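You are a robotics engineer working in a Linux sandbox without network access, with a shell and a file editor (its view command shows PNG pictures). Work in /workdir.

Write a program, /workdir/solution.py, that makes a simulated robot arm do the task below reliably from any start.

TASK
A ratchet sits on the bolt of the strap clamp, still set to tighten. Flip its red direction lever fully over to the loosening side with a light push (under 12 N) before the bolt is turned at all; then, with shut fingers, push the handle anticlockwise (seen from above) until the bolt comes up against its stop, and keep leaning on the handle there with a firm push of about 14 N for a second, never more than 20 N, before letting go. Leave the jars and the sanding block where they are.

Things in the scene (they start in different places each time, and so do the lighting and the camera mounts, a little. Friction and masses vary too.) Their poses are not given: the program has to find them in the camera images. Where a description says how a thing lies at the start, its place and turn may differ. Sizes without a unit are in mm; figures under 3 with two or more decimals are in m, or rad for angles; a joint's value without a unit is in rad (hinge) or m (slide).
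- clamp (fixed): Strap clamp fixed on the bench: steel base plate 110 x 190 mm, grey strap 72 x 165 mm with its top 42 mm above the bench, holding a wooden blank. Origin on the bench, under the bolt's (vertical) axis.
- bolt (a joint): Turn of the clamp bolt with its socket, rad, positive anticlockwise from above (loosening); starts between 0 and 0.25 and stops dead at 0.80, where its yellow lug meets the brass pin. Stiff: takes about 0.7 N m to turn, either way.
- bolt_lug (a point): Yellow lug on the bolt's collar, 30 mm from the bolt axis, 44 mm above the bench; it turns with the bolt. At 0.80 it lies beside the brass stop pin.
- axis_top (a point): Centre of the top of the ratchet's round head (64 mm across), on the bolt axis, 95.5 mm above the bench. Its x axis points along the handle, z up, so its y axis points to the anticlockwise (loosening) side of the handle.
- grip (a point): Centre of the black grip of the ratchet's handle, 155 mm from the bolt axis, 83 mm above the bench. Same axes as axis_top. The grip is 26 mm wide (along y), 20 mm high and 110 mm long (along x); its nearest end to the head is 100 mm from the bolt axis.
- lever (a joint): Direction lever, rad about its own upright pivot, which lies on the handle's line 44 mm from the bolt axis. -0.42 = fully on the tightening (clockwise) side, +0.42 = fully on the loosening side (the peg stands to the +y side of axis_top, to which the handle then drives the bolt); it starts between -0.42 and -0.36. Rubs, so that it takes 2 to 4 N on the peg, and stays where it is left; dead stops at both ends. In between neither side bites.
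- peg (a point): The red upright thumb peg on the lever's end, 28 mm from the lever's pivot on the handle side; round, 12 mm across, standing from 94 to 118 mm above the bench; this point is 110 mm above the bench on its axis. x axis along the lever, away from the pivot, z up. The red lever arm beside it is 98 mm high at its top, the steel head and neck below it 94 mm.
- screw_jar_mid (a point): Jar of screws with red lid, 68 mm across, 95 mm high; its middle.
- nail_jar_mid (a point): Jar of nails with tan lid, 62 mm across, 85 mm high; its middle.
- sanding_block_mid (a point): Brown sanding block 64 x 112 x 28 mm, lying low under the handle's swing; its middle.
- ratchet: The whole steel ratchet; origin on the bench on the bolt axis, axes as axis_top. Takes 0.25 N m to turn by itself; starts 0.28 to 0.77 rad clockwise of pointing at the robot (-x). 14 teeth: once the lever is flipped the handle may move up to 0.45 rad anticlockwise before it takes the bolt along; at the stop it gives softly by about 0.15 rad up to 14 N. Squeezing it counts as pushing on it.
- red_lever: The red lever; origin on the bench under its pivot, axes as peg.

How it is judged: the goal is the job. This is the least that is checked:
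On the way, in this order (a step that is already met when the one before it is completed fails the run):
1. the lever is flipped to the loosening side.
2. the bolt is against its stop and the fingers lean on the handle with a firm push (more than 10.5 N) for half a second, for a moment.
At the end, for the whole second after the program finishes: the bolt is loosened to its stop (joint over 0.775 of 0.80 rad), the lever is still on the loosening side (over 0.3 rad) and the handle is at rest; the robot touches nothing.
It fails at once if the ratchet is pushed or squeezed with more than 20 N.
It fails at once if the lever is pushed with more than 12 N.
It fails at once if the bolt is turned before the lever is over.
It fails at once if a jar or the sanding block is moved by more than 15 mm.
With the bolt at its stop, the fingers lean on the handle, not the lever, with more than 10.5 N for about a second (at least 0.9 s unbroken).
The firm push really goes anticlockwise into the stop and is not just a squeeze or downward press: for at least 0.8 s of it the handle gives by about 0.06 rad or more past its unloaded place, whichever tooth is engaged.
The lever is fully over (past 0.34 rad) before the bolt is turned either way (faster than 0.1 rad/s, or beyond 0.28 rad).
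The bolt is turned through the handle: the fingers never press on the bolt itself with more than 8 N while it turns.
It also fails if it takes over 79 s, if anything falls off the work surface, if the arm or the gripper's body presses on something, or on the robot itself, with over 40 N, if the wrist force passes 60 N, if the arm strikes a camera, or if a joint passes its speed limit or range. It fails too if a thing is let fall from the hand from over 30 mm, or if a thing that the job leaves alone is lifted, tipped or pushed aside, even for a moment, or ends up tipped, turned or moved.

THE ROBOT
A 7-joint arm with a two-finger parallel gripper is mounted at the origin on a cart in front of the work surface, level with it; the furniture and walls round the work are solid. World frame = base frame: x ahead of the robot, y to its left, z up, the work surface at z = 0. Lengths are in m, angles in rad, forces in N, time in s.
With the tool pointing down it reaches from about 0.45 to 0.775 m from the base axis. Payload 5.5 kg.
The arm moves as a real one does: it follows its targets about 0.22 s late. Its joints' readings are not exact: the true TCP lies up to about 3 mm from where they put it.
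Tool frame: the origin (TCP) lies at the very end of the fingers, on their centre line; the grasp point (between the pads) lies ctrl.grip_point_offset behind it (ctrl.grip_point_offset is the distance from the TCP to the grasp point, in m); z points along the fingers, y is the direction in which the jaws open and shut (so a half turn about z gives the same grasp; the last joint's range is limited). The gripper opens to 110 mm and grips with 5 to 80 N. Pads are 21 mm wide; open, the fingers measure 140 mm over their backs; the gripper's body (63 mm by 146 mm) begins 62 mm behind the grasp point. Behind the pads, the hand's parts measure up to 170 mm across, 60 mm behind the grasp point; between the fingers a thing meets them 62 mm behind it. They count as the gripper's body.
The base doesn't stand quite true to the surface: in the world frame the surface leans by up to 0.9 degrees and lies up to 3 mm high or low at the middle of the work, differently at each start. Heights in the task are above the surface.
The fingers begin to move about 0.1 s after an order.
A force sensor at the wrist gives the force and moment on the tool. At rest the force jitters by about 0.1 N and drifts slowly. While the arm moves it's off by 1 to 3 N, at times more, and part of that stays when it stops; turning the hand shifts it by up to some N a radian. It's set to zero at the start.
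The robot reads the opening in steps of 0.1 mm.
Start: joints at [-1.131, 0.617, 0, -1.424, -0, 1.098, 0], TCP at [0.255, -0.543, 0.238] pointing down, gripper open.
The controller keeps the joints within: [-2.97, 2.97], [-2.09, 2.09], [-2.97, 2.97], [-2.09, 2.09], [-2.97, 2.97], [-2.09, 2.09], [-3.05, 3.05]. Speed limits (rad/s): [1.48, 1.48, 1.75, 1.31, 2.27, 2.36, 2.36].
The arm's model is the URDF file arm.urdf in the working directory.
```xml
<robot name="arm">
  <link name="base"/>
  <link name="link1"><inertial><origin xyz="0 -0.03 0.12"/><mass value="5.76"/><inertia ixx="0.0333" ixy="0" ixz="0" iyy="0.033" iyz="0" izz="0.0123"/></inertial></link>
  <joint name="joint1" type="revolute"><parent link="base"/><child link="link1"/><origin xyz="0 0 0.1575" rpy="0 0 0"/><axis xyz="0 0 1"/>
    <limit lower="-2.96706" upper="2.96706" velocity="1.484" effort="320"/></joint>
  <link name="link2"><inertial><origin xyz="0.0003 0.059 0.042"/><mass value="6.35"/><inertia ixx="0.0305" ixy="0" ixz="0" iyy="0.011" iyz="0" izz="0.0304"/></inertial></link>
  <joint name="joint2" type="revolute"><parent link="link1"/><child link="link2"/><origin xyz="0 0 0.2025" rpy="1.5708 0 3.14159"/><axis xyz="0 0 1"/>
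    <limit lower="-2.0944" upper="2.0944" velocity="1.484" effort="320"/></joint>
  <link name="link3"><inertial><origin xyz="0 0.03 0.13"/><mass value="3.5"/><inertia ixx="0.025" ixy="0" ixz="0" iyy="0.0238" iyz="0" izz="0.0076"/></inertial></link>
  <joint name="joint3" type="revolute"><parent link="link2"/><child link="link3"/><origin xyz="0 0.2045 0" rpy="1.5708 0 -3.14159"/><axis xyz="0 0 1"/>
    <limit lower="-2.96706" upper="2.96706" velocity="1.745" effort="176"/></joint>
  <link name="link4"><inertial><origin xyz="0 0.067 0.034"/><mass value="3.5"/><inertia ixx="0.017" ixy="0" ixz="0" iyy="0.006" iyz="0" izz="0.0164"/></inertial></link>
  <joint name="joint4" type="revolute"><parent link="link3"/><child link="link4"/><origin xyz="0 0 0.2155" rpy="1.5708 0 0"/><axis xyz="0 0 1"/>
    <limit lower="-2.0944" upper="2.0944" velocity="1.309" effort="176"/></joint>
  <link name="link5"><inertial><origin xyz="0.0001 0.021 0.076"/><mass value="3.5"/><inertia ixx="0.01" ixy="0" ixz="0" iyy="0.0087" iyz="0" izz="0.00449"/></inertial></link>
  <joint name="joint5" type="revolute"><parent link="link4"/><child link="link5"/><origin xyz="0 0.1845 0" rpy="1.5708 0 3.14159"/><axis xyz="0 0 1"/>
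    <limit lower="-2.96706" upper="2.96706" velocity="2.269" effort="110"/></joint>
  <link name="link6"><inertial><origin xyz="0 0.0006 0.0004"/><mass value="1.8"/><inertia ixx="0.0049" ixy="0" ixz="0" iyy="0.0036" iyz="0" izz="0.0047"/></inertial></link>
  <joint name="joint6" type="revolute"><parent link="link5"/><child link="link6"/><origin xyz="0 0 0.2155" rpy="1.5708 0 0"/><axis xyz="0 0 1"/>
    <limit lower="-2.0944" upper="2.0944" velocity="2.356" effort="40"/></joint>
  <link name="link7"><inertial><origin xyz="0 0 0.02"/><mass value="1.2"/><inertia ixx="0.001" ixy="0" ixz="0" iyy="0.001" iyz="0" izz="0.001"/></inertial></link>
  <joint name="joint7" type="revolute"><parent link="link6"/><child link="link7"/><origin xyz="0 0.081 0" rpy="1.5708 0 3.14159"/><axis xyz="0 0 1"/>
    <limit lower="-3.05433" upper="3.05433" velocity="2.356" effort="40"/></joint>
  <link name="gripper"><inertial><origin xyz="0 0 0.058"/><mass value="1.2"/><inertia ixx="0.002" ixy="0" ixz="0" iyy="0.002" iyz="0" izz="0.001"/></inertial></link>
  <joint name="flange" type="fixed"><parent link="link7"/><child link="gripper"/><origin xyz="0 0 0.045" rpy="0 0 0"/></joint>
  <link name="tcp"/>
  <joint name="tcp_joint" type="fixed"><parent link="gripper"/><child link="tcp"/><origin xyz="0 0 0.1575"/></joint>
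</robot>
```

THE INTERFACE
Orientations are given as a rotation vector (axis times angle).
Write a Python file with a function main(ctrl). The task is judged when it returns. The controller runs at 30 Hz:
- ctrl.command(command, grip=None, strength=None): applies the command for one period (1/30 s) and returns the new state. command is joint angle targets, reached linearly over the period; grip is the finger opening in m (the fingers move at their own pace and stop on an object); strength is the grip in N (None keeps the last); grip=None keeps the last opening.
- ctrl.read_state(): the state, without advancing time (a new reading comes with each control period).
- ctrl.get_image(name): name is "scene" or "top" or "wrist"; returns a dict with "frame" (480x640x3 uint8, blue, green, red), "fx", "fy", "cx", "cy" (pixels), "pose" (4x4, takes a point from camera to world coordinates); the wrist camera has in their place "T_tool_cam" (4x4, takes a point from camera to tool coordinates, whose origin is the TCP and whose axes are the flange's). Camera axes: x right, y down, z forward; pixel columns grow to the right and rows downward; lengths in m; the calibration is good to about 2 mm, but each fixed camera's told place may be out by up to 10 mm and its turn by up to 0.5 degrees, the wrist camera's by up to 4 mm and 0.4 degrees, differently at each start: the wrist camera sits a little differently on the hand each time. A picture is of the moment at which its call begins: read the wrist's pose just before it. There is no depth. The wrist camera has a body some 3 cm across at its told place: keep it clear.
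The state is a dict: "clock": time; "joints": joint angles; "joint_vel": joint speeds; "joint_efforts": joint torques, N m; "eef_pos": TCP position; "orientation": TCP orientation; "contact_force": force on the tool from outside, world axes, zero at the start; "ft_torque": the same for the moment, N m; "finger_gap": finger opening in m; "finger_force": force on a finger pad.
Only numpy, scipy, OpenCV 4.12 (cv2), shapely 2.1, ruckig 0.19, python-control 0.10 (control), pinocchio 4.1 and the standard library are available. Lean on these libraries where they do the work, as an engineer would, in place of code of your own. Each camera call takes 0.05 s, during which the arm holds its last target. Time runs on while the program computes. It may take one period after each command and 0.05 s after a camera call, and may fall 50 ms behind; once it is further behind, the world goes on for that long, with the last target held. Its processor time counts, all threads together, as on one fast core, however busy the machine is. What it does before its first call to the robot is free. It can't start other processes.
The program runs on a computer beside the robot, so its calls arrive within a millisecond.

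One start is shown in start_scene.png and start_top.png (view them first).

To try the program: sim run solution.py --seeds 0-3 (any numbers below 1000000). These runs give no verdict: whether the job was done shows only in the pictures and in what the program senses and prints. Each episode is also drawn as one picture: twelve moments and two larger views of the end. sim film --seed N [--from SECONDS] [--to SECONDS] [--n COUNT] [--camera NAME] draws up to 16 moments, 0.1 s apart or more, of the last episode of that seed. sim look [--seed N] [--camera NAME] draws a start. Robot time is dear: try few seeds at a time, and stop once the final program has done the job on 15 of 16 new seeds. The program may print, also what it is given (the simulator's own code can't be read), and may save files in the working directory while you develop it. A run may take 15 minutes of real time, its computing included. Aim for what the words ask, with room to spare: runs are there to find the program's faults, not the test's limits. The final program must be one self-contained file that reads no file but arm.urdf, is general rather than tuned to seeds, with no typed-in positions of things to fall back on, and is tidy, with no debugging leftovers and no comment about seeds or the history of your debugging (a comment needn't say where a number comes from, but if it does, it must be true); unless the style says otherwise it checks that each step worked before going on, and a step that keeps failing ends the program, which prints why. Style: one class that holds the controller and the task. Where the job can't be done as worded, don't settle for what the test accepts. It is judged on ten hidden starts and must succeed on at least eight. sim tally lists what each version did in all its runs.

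View /workdir/start_scene.png

View /workdir/start_top.png

```bash
cd /workdir; ls -la; sim --help; nproc; python3 -V
```

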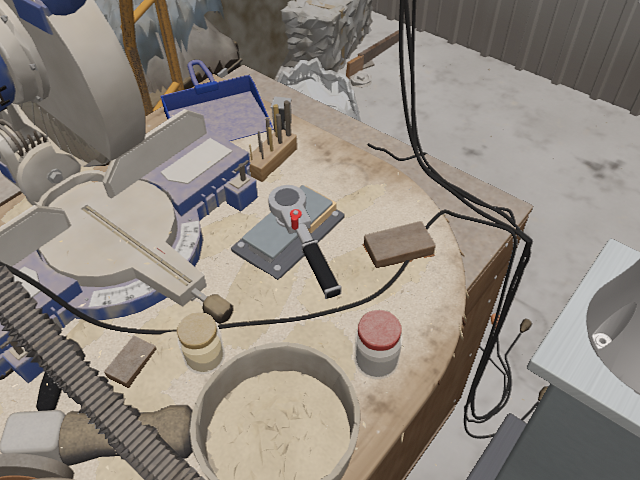

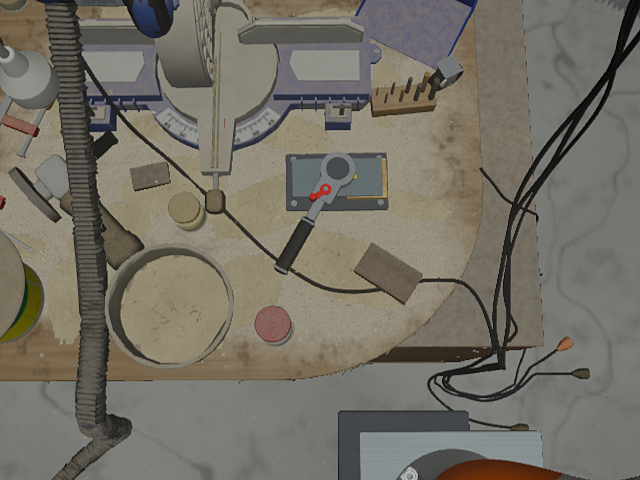

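```text
total 892
drwxr-xr-x  3 agent agent   4096 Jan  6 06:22 .
drwxr-xr-x 23 root  root    4096 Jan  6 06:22 ..
-rw-r--r--  1 agent agent   3287 Jan  1  1970 arm.urdf
drwxr-xr-x  2 agent agent   4096 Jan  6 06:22 pics
-rw-r--r--  1 agent agent 462309 Jan  1  1970 start_scene.png
-rw-r--r--  1 agent agent 434161 Jan  1  1970 start_top.png
usage: sim [-h] {run,look,film,tally} ...

positional arguments:
  {run,look,film,tally}

options:
  -h, --help            show this help message and exit
4
Python 3.13.15
```

```bash
cd /workdir; sim run -h; sim look -h; sim film -h; sim tally; ls pics; for s in 1 2 3; do sim look --seed $s; done; sim look --seed 1 --camera wrist; ls pics
```

```text
usage: sim run [-h] [--seeds SEEDS] [--film] program

positional arguments:
  program

options:
  -h, --help     show this help message and exit
  --seeds SEEDS
  --film
usage: sim look [-h] [--seed SEED] [--camera CAMERA]

options:
  -h, --help       show this help message and exit
  --seed SEED
  --camera CAMERA
usage: sim film [-h] [--seed SEED] [--from START] [--to STOP] [--n N]
                [--camera CAMERA]

options:
  -h, --help       show this help message and exit
  --seed SEED
  --from START
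  --to STOP
  --n N
  --camera CAMERA
no runs yet
picture: /workdir/pics/look_1.png
picture: /workdir/pics/look_2.png
picture: /workdir/pics/look_3.png
picture: /workdir/pics/look_4.png
look_1.png
look_2.png
look_3.png
look_4.png
```

View /workdir/pics/look_1.png

View /workdir/pics/look_2.png

View /workdir/pics/look_3.png

View /workdir/pics/look_4.png

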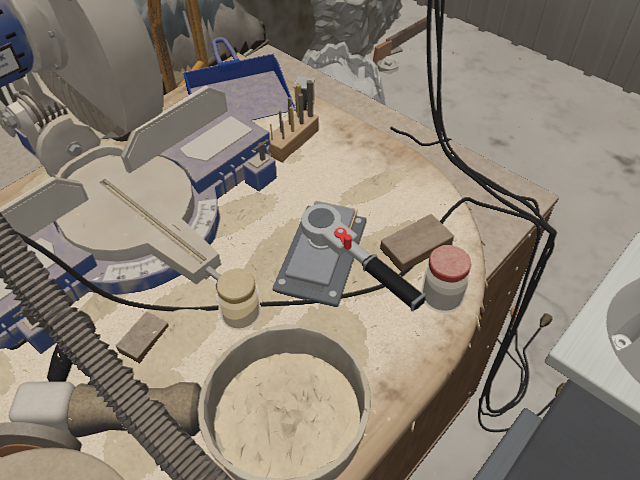

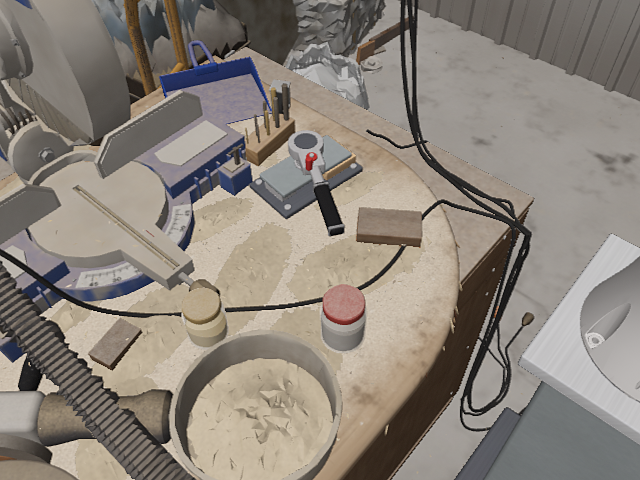

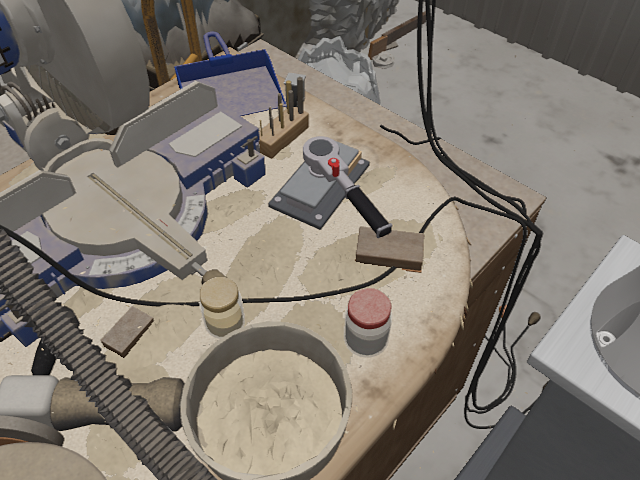

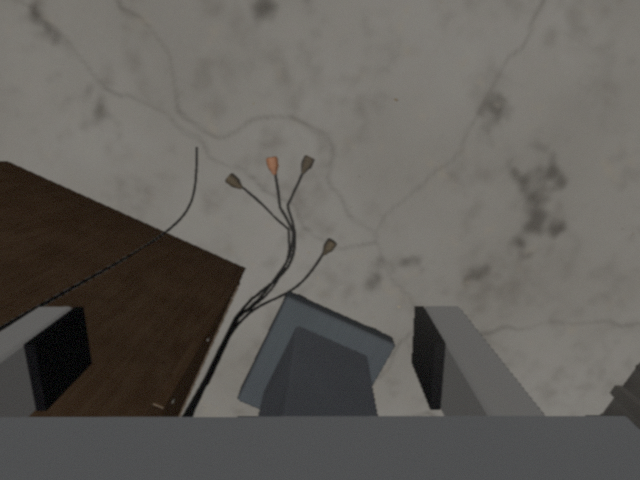

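```bash
cd /workdir; mkdir -p dev; cat > dev/p0.py <<'E'
import numpy as np, pickle, time, os
def main(ctrl):
    np.set_printoptions(precision=4,suppress=True)
    d={n:ctrl.get_image(n) for n in ("scene","top","wrist")}
    s=ctrl.read_state()
    print(s, ctrl.grip_point_offset, [a for a in dir(ctrl) if a[0]!='_'])
    for n in d: print(n,{k:v for k,v in d[n].items() if k!='frame'})
    pickle.dump((d,s),open(f'dev/start_{time.time_ns()}.pk','wb'))
E
sim run dev/p0.py --seeds 0-1; ls dev; for s in 4 5 6 7 8 9 10 11 12; do sim look --seed $s --camera top; done
```

```text
seed 0: ran (1.45 s)
  peaks (forces smoothed over 0.04 s; joint_speed as a share of its limit): {'wrist_N': 0.04, 'joint_speed': 0.0}
  printed:
    {'clock': 0.15, 'joints': array([-1.131 ,  0.6173, -0.    , -1.4244,  0.    ,  1.0983, -0.    ]), 'joint_vel': array([ 0.0004,  0.0006, -0.0006,  0.001 ,  0.0011,  0.001 ,  0.0001]), 'joint_efforts': array([ -0.1856, -59.9508,  -0.5513,  24.9103,  -0.6415,  -0.0411,
            -0.0091]), 'eef_pos': array([ 0.2555, -0.5429,  0.2375]), 'orientation': array([ 1.6827,  2.6514, -0.0013]), 'contact_force': array([-0.0088,  0.039 , -0.0247]), 'ft_torque': array([ 0.0016, -0.0053, -0.0015]), 'finger_force': 0.0, 'finger_gap': 0.11055000000000001} 0.0125 ['Unreachable', 'command', 'get_image', 'grip_point_offset', 'read_state']
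    scene {'fx': 606.273151622203, 'fy': 606.273151622203, 'cx': 327.2138265556333, 'cy': 235.6655917376535, 'pose': array([[-0.7893, -0.4624,  0.4039,  0.0827],
           [-0.6136,  0.6177, -0.4918,  0.6822],
           [-0.0221, -0.6361, -0.7713,  0.8008],
           [ 0.    ,  0.    ,  0.    ,  1.    ]])}
    top {'fx': 764.254229111251, 'fy': 764.254229111251, 'cx': 313.32781864390546, 'cy': 238.8602908654042, 'pose': array([[-0.0073, -0.9788,  0.2049,  0.2212],
           [-0.9999,  0.0087,  0.0059,  0.2533],
           [-0.0076, -0.2049, -0.9788,  1.3821],
           [ 0.    ,  0.    ,  0.    ,  1.    ]])}
    wrist {'fx': 442.29078149667026, 'fy': 442.29078149667026, 'cx': 317.8152085414056, 'cy': 246.54635346978395, 'T_tool_cam': array([[-0.0005,  0.9654,  0.2606, -0.0663],
           [-1.    , -0.0004, -0.0003, -0.0215],
           [-0.0002, -0.2606,  0.9654, -0.1372],
           [ 0.    ,  0.    ,  0.    ,  1.    ]])}
seed 1: ran (1.45 s)
  peaks (forces smoothed over 0.04 s; joint_speed as a share of its limit): {'wrist_N': 0.03, 'joint_speed': 0.0}
  printed:
    {'clock': 0.15, 'joints': array([-1.131 ,  0.6173, -0.    , -1.4244, -0.    ,  1.0983, -0.    ]), 'joint_vel': array([-0.0009,  0.0004, -0.0008, -0.0008, -0.0006, -0.0002,  0.0001]), 'joint_efforts': array([  0.7   , -60.0538,  -0.1101,  24.8645,  -0.5904,  -0.0262,
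            -0.0018]), 'eef_pos': array([ 0.2555, -0.5429,  0.2375]), 'orientation': array([ 1.6827,  2.6514, -0.0013]), 'contact_force': array([ 0.034 , -0.012 ,  0.0035]), 'ft_torque': array([-0.0005, -0.0024, -0.0043]), 'finger_force': 0.0, 'finger_gap': 0.11055000000000001} 0.0125 ['Unreachable', 'command', 'get_image', 'grip_point_offset', 'read_state']
    scene {'fx': 606.273151622203, 'fy': 606.273151622203, 'cx': 327.2138265556333, 'cy': 235.6655917376535, 'pose': array([[-0.7473, -0.5133,  0.422 ,  0.1102],
           [-0.6645,  0.5733, -0.4794,  0.7091],
           [ 0.0041, -0.6387, -0.7695,  0.7974],
           [ 0.    ,  0.    ,  0.    ,  1.    ]])}
    top {'fx': 764.254229111251, 'fy': 764.254229111251, 'cx': 313.32781864390546, 'cy': 238.8602908654042, 'pose': array([[-0.0188, -0.9854,  0.1693,  0.2327],
           [-0.9998,  0.0183, -0.0049,  0.2568],
           [ 0.0017, -0.1693, -0.9856,  1.3746],
           [ 0.    ,  0.    ,  0.    ,  1.    ]])}
    wrist {'fx': 442.29078149667026, 'fy': 442.29078149667026, 'cx': 317.8152085414056, 'cy': 246.54635346978395, 'T_tool_cam': array([[-0.0005,  0.9654,  0.2606, -0.0663],
           [-1.    , -0.0004, -0.0003, -0.0215],
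           [-0.0002, -0.2606,  0.9654, -0.1372],
           [ 0.    ,  0.    ,  0.    ,  1.    ]])}
2 run
p0.py
start_1799216621082660709.pk
start_1799216624070264315.pk
picture: /workdir/pics/look_5.png
picture: /workdir/pics/look_6.png
picture: /workdir/pics/look_7.png
picture: /workdir/pics/look_8.png
picture: /workdir/pics/look_9.png
picture: /workdir/pics/look_10.png
picture: /workdir/pics/look_11.png
picture: /workdir/pics/look_12.png
picture: /workdir/pics/look_13.png
```

```bash
cd /workdir; python3 -c "
import cv2,numpy as np
im=[cv2.resize(cv2.imread(f'pics/look_{i}.png')[80:380,170:490],None,fx=1.8,fy=1.8,interpolation=cv2.INTER_CUBIC) for i in range(5,14)]
cv2.imwrite('dev/m.png',np.vstack([np.hstack(im[i*3:i*3+3]) for i in range(3)]))"
```

View /workdir/dev/m.png

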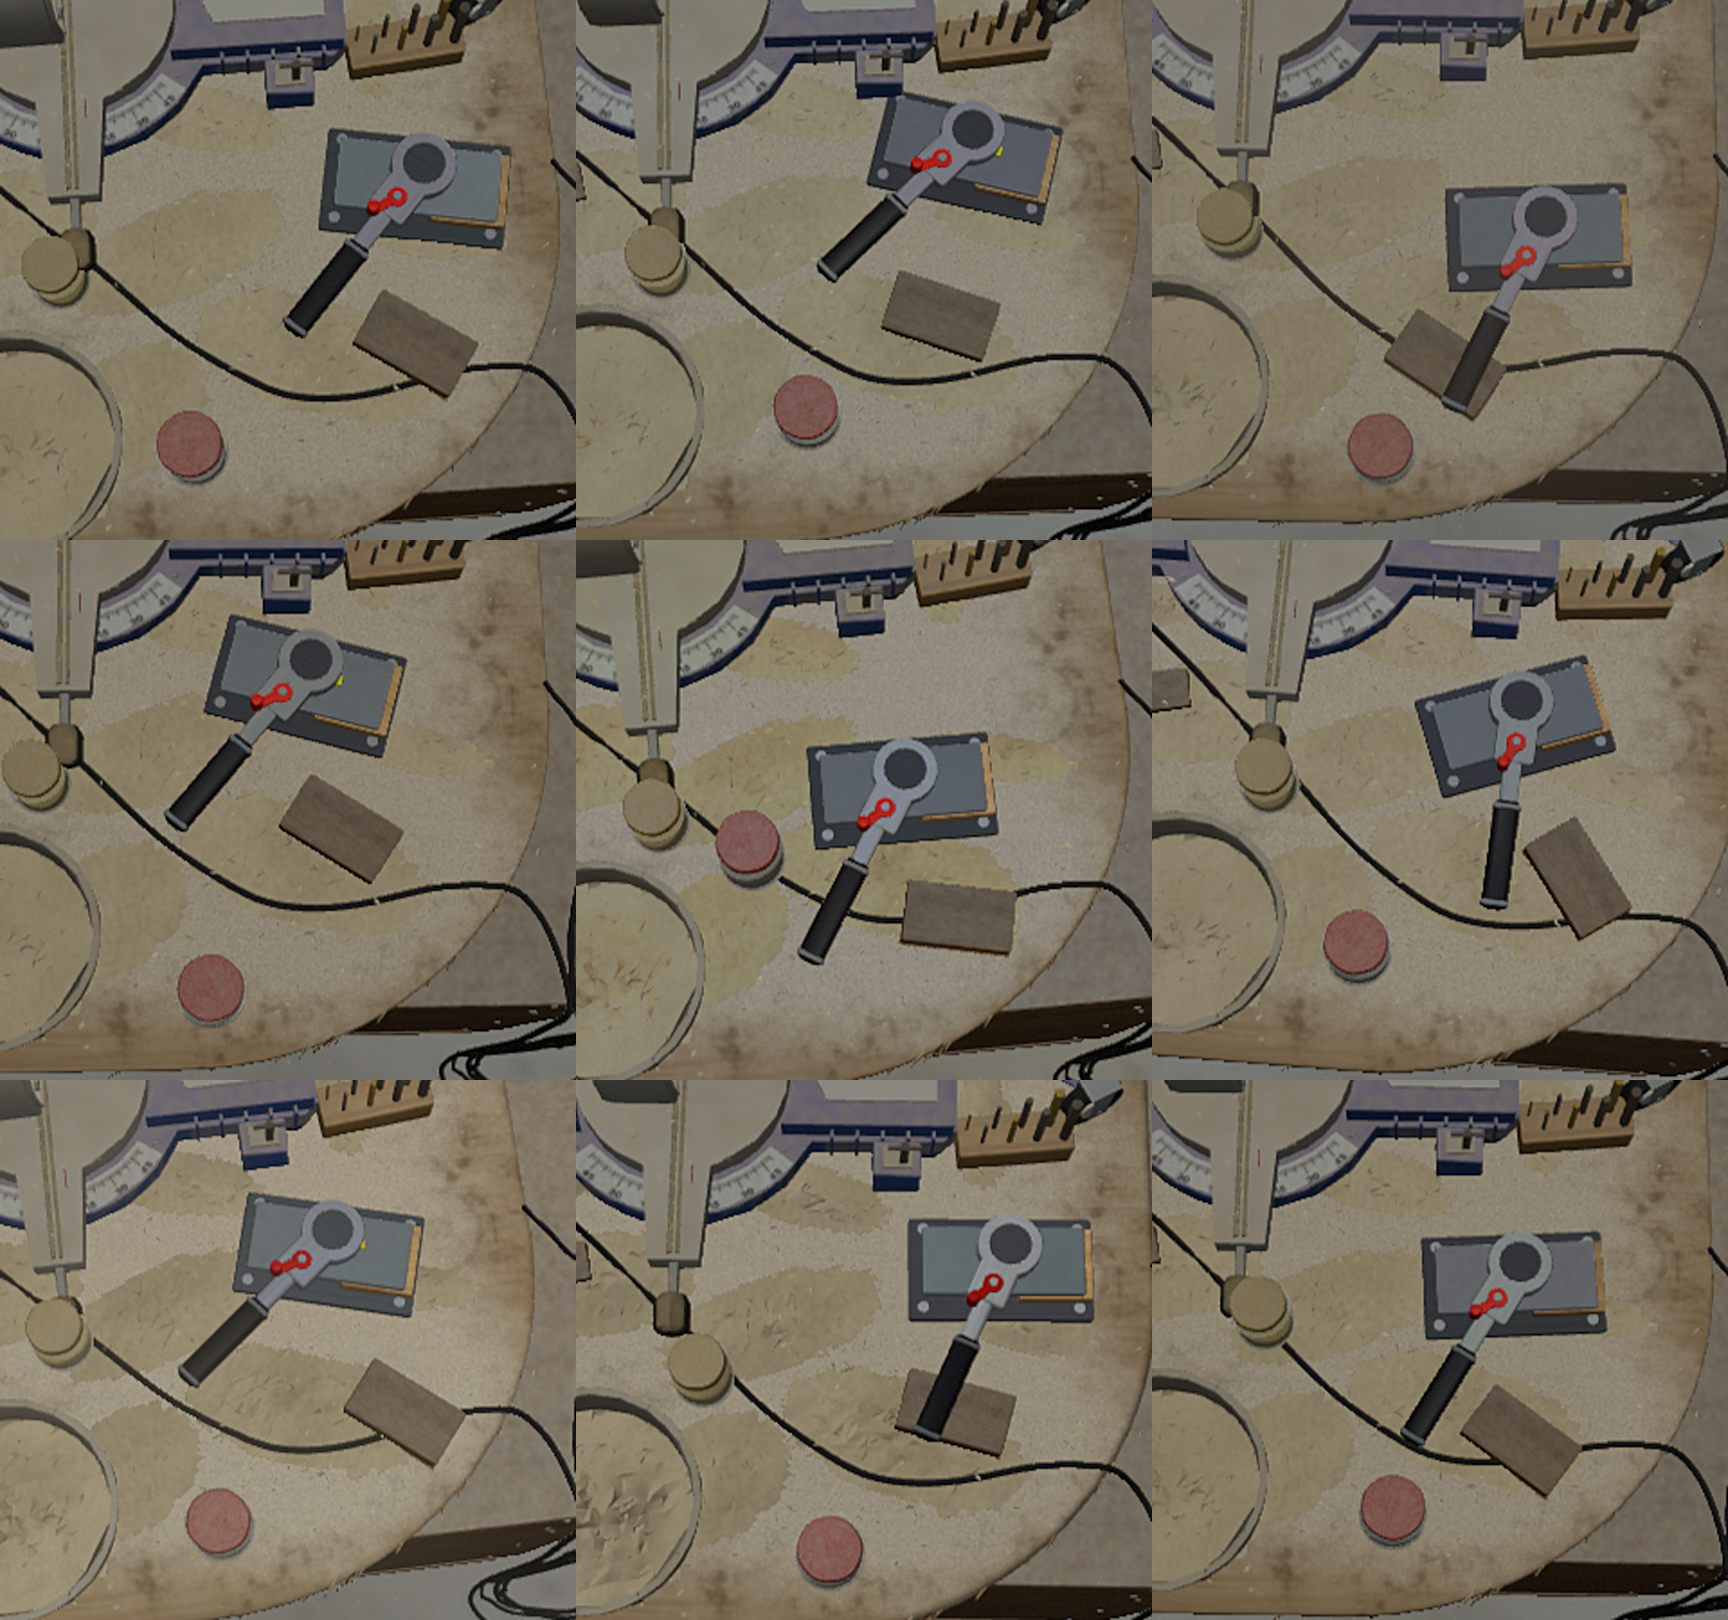

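```bash
cd /workdir; cat > dev/a.py <<'E'
import pickle,glob,cv2,numpy as np
np.set_printoptions(precision=3,suppress=True)
d,s=pickle.load(open(sorted(glob.glob('dev/start_*'))[0],'rb'))
print(np.abs(d['top']['frame'].astype(int)-cv2.imread('start_top.png')).mean())
def ray(c,p):
    v=c['pose'][:3,:3]@np.array([(p[0]-c['cx'])/c['fx'],(p[1]-c['cy'])/c['fy'],1]);return c['pose'][:3,3],v/np.linalg.norm(v)
sc=np.array([(525,238),(500,215),(470,200),(445,185),(425,165),(413,135),(409,100),(405,0)],float)
sc=np.vstack([np.linspace(a,b,30) for a,b in zip(sc,sc[1:])])
for p in [(500,360),(503,300),(513,220),(540,165),(570,115),(600,80),(635,40)]:
    o,v=ray(d['top'],p);best=[]
    for q in sc:
        o2,v2=ray(d['scene'],q);t=np.linalg.lstsq(np.c_[v,-v2],o2-o,rcond=None)[0]
        best.append((np.linalg.norm(o+t[0]*v-o2-t[1]*v2),*(o+t[0]*v)))
    print(p,np.array(min(best)))
for i in range(5,14):
    f=cv2.imread(f'pics/look_{i}.png');h=cv2.cvtColor(f,cv2.COLOR_BGR2HSV)
    m=(((h[...,0]<6)|(h[...,0]>174))&(h[...,1]>170)&(h[...,2]>70)).astype(np.uint8)
    n,l,st,c=cv2.connectedComponentsWithStats(m)
    print(i,[(int(st[k,4]),c[k].round().tolist()) for k in range(1,n) if st[k,4]>15])
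f=d['top']['frame'];cv2.imwrite('dev/m.png',cv2.resize(f[140:350,240:430],None,fx=5,fy=5,interpolation=cv2.INTER_NEAREST))
for p in [(338,167),(314,196),(273,324),(295,245),(350,167)]: print(p,f[p[1],p[0]])
E
python3 dev/a.py
```

View /workdir/dev/m.png

```text
22.268053385416668
(500, 360) [ 0.068  0.245 -0.094 -0.066]
(503, 300) [ 0.     0.36  -0.116 -0.105]
(513, 220) [ 0.     0.525 -0.156 -0.146]
(540, 165) [ 0.001  0.645 -0.226 -0.168]
(570, 115) [ 0.     0.717 -0.259 -0.063]
(600, 80) [ 0.001  0.755 -0.29   0.022]
(635, 40) [ 0.     0.8   -0.328  0.096]
5 [(132, [385.0, 191.0])]
6 [(125, [367.0, 169.0])]
7 [(122, [373.0, 225.0])]
8 [(140, [321.0, 167.0])]
9 [(127, [336.0, 232.0])]
10 [(111, [369.0, 196.0])]
11 [(134, [331.0, 182.0])]
12 [(117, [397.0, 196.0])]
13 [(121, [357.0, 204.0])]
(338, 167) [68 62 54]
(314, 196) [72 69 61]
(273, 324) [108 133 141]
(295, 245) [74 71 63]
(350, 167) [123 146 150]
```

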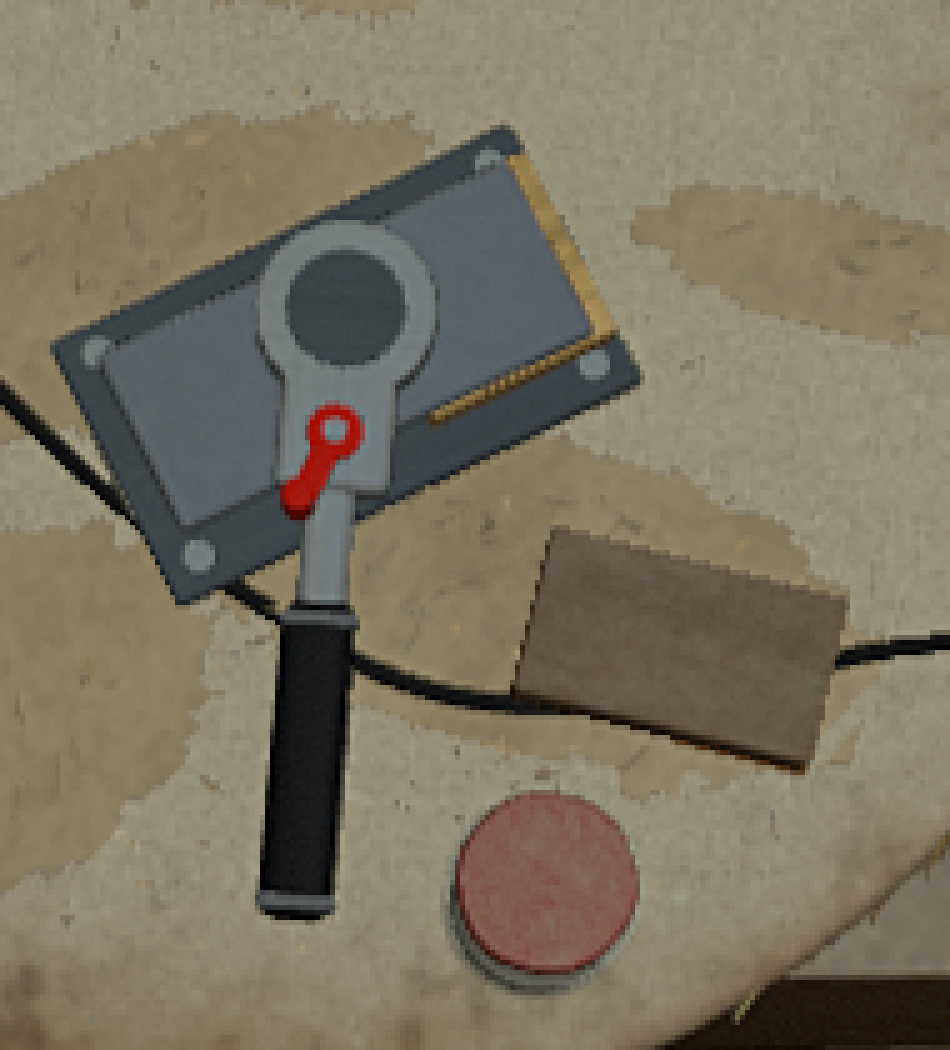

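```bash
cd /workdir; mkdir -p dev/top; for s in $(seq 0 47); do p=$(sim look --seed $s --camera top | awk '{print $2}'); cp $p dev/top/$s.png; done; python3 -c "
import cv2,numpy as np
im=[cv2.imread(f'dev/top/{i}.png')[100:390,130:470].copy() for i in range(48)]
for i,m in enumerate(im): cv2.putText(m,str(i),(5,25),0,.8,(0,255,255),2)
for k in (0,1): cv2.imwrite(f'dev/m{k}.png',np.vstack([np.hstack(im[k*24+i*6:k*24+i*6+6]) for i in range(4)]))"
```

View /workdir/dev/m0.png

View /workdir/dev/m1.png

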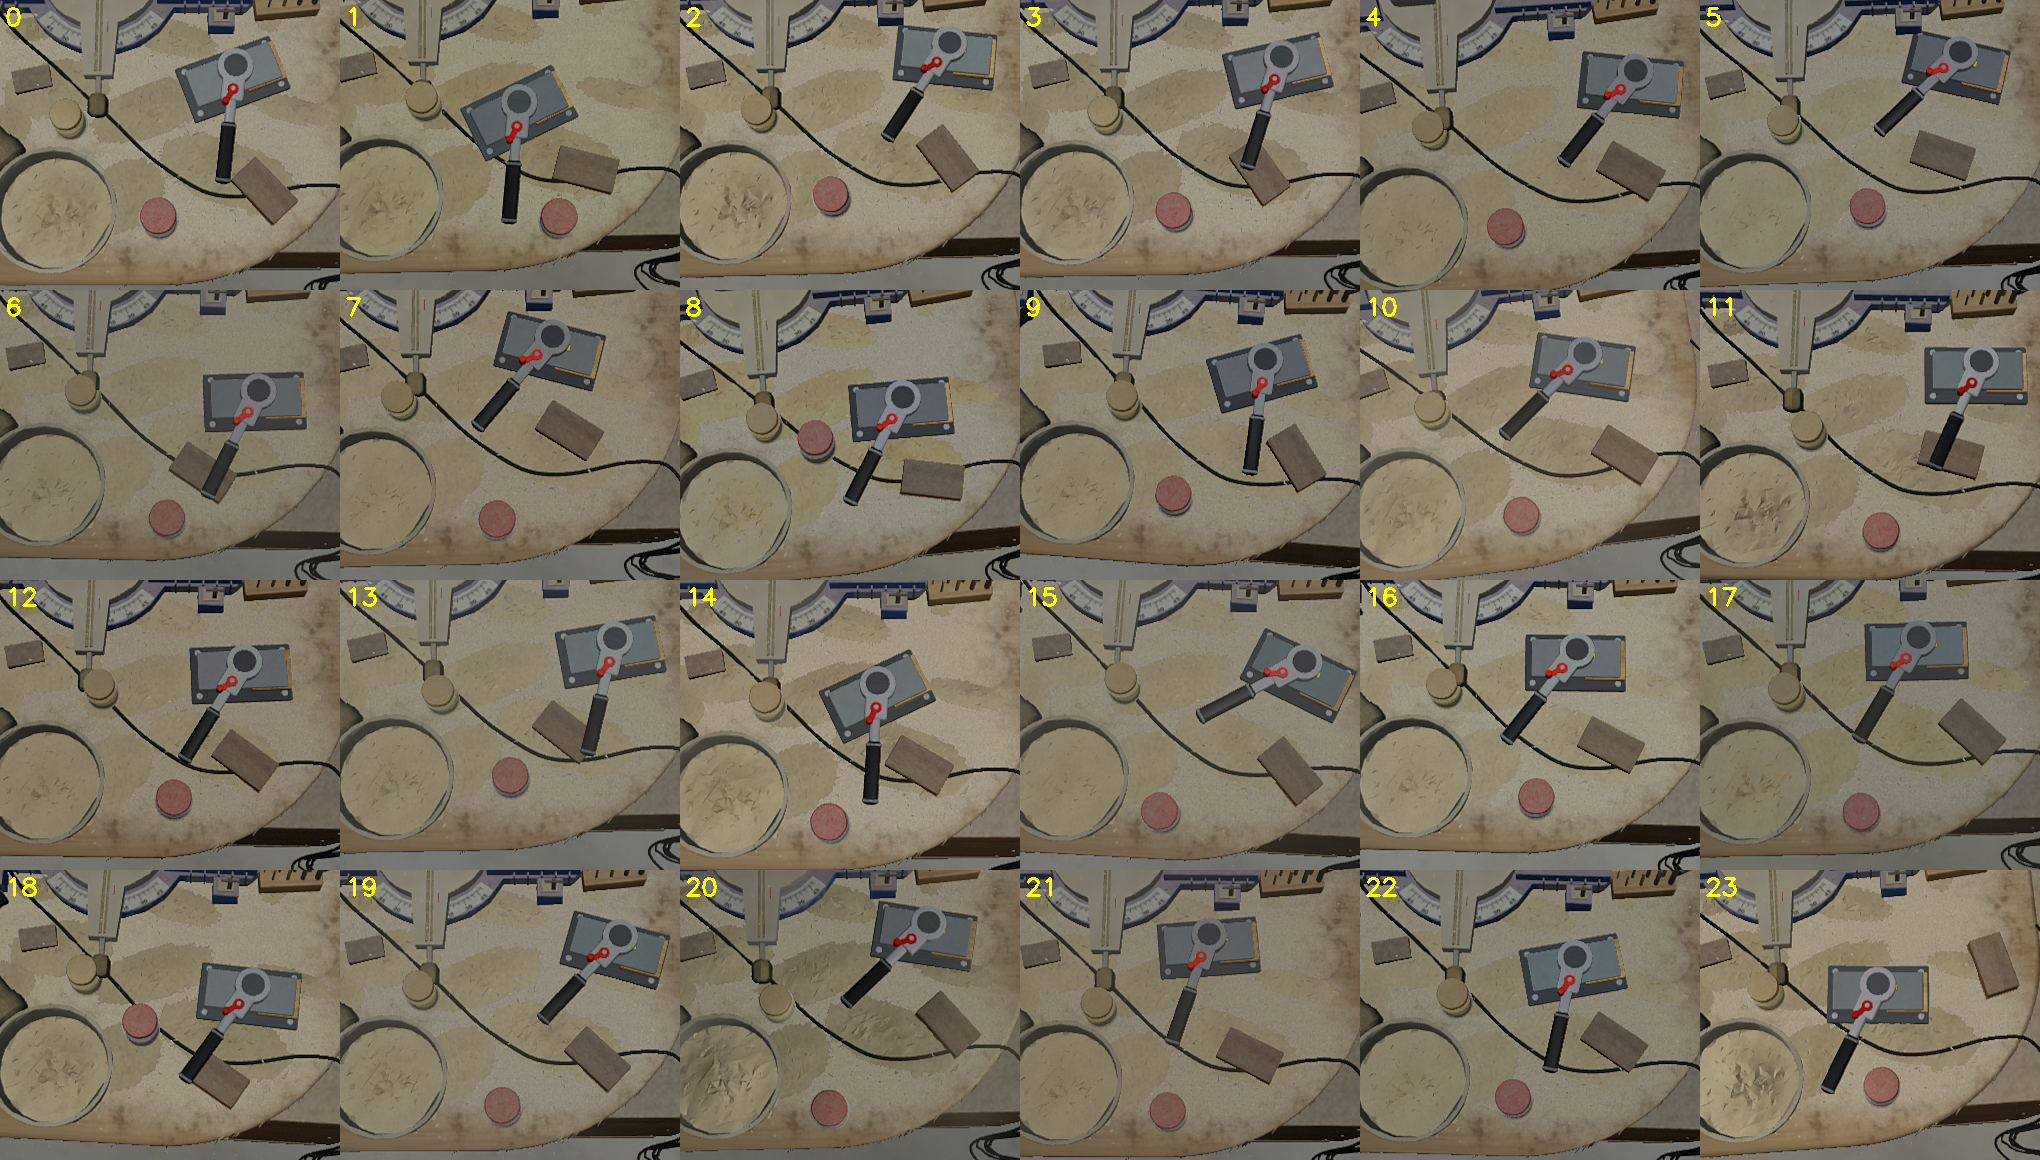

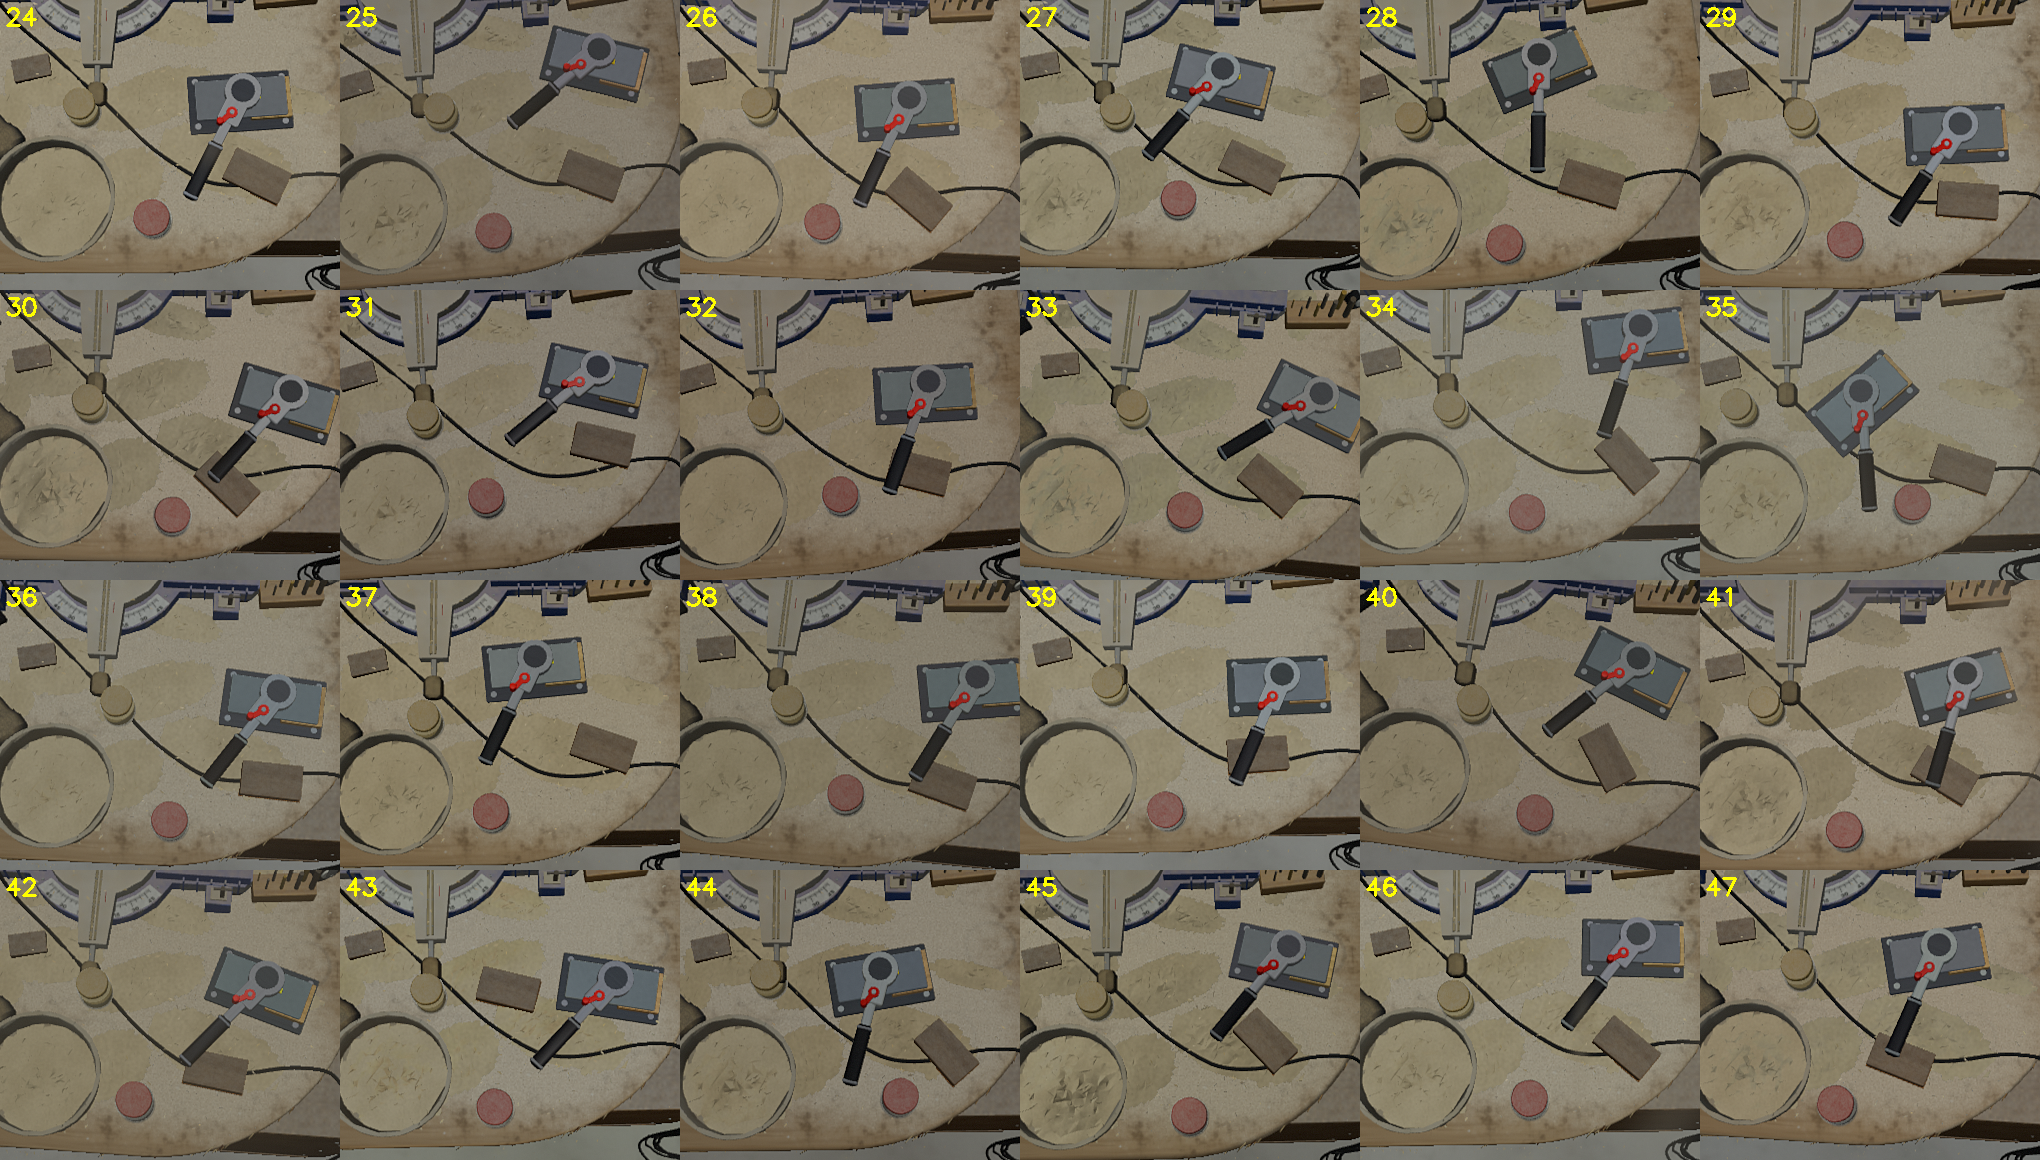

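```bash
cd /workdir; python3 -c "
import pickle,glob,cv2,numpy as np
d,s=pickle.load(open(sorted(glob.glob('dev/start_*'))[0],'rb'))
cv2.imwrite('dev/m.png',cv2.resize(np.hstack([d['top']['frame'],d['scene']['frame']]),None,fx=1.5,fy=1.5))
print(d['top']['pose'])"
```

View /workdir/dev/m.png

```text
[[-0.01884269 -0.98538848  0.16927638  0.23274249]
 [-0.99982094  0.01827544 -0.00490859  0.2568271 ]
 [ 0.00174327 -0.16933856 -0.9855564   1.37464908]
 [ 0.          0.          0.          1.        ]]
```

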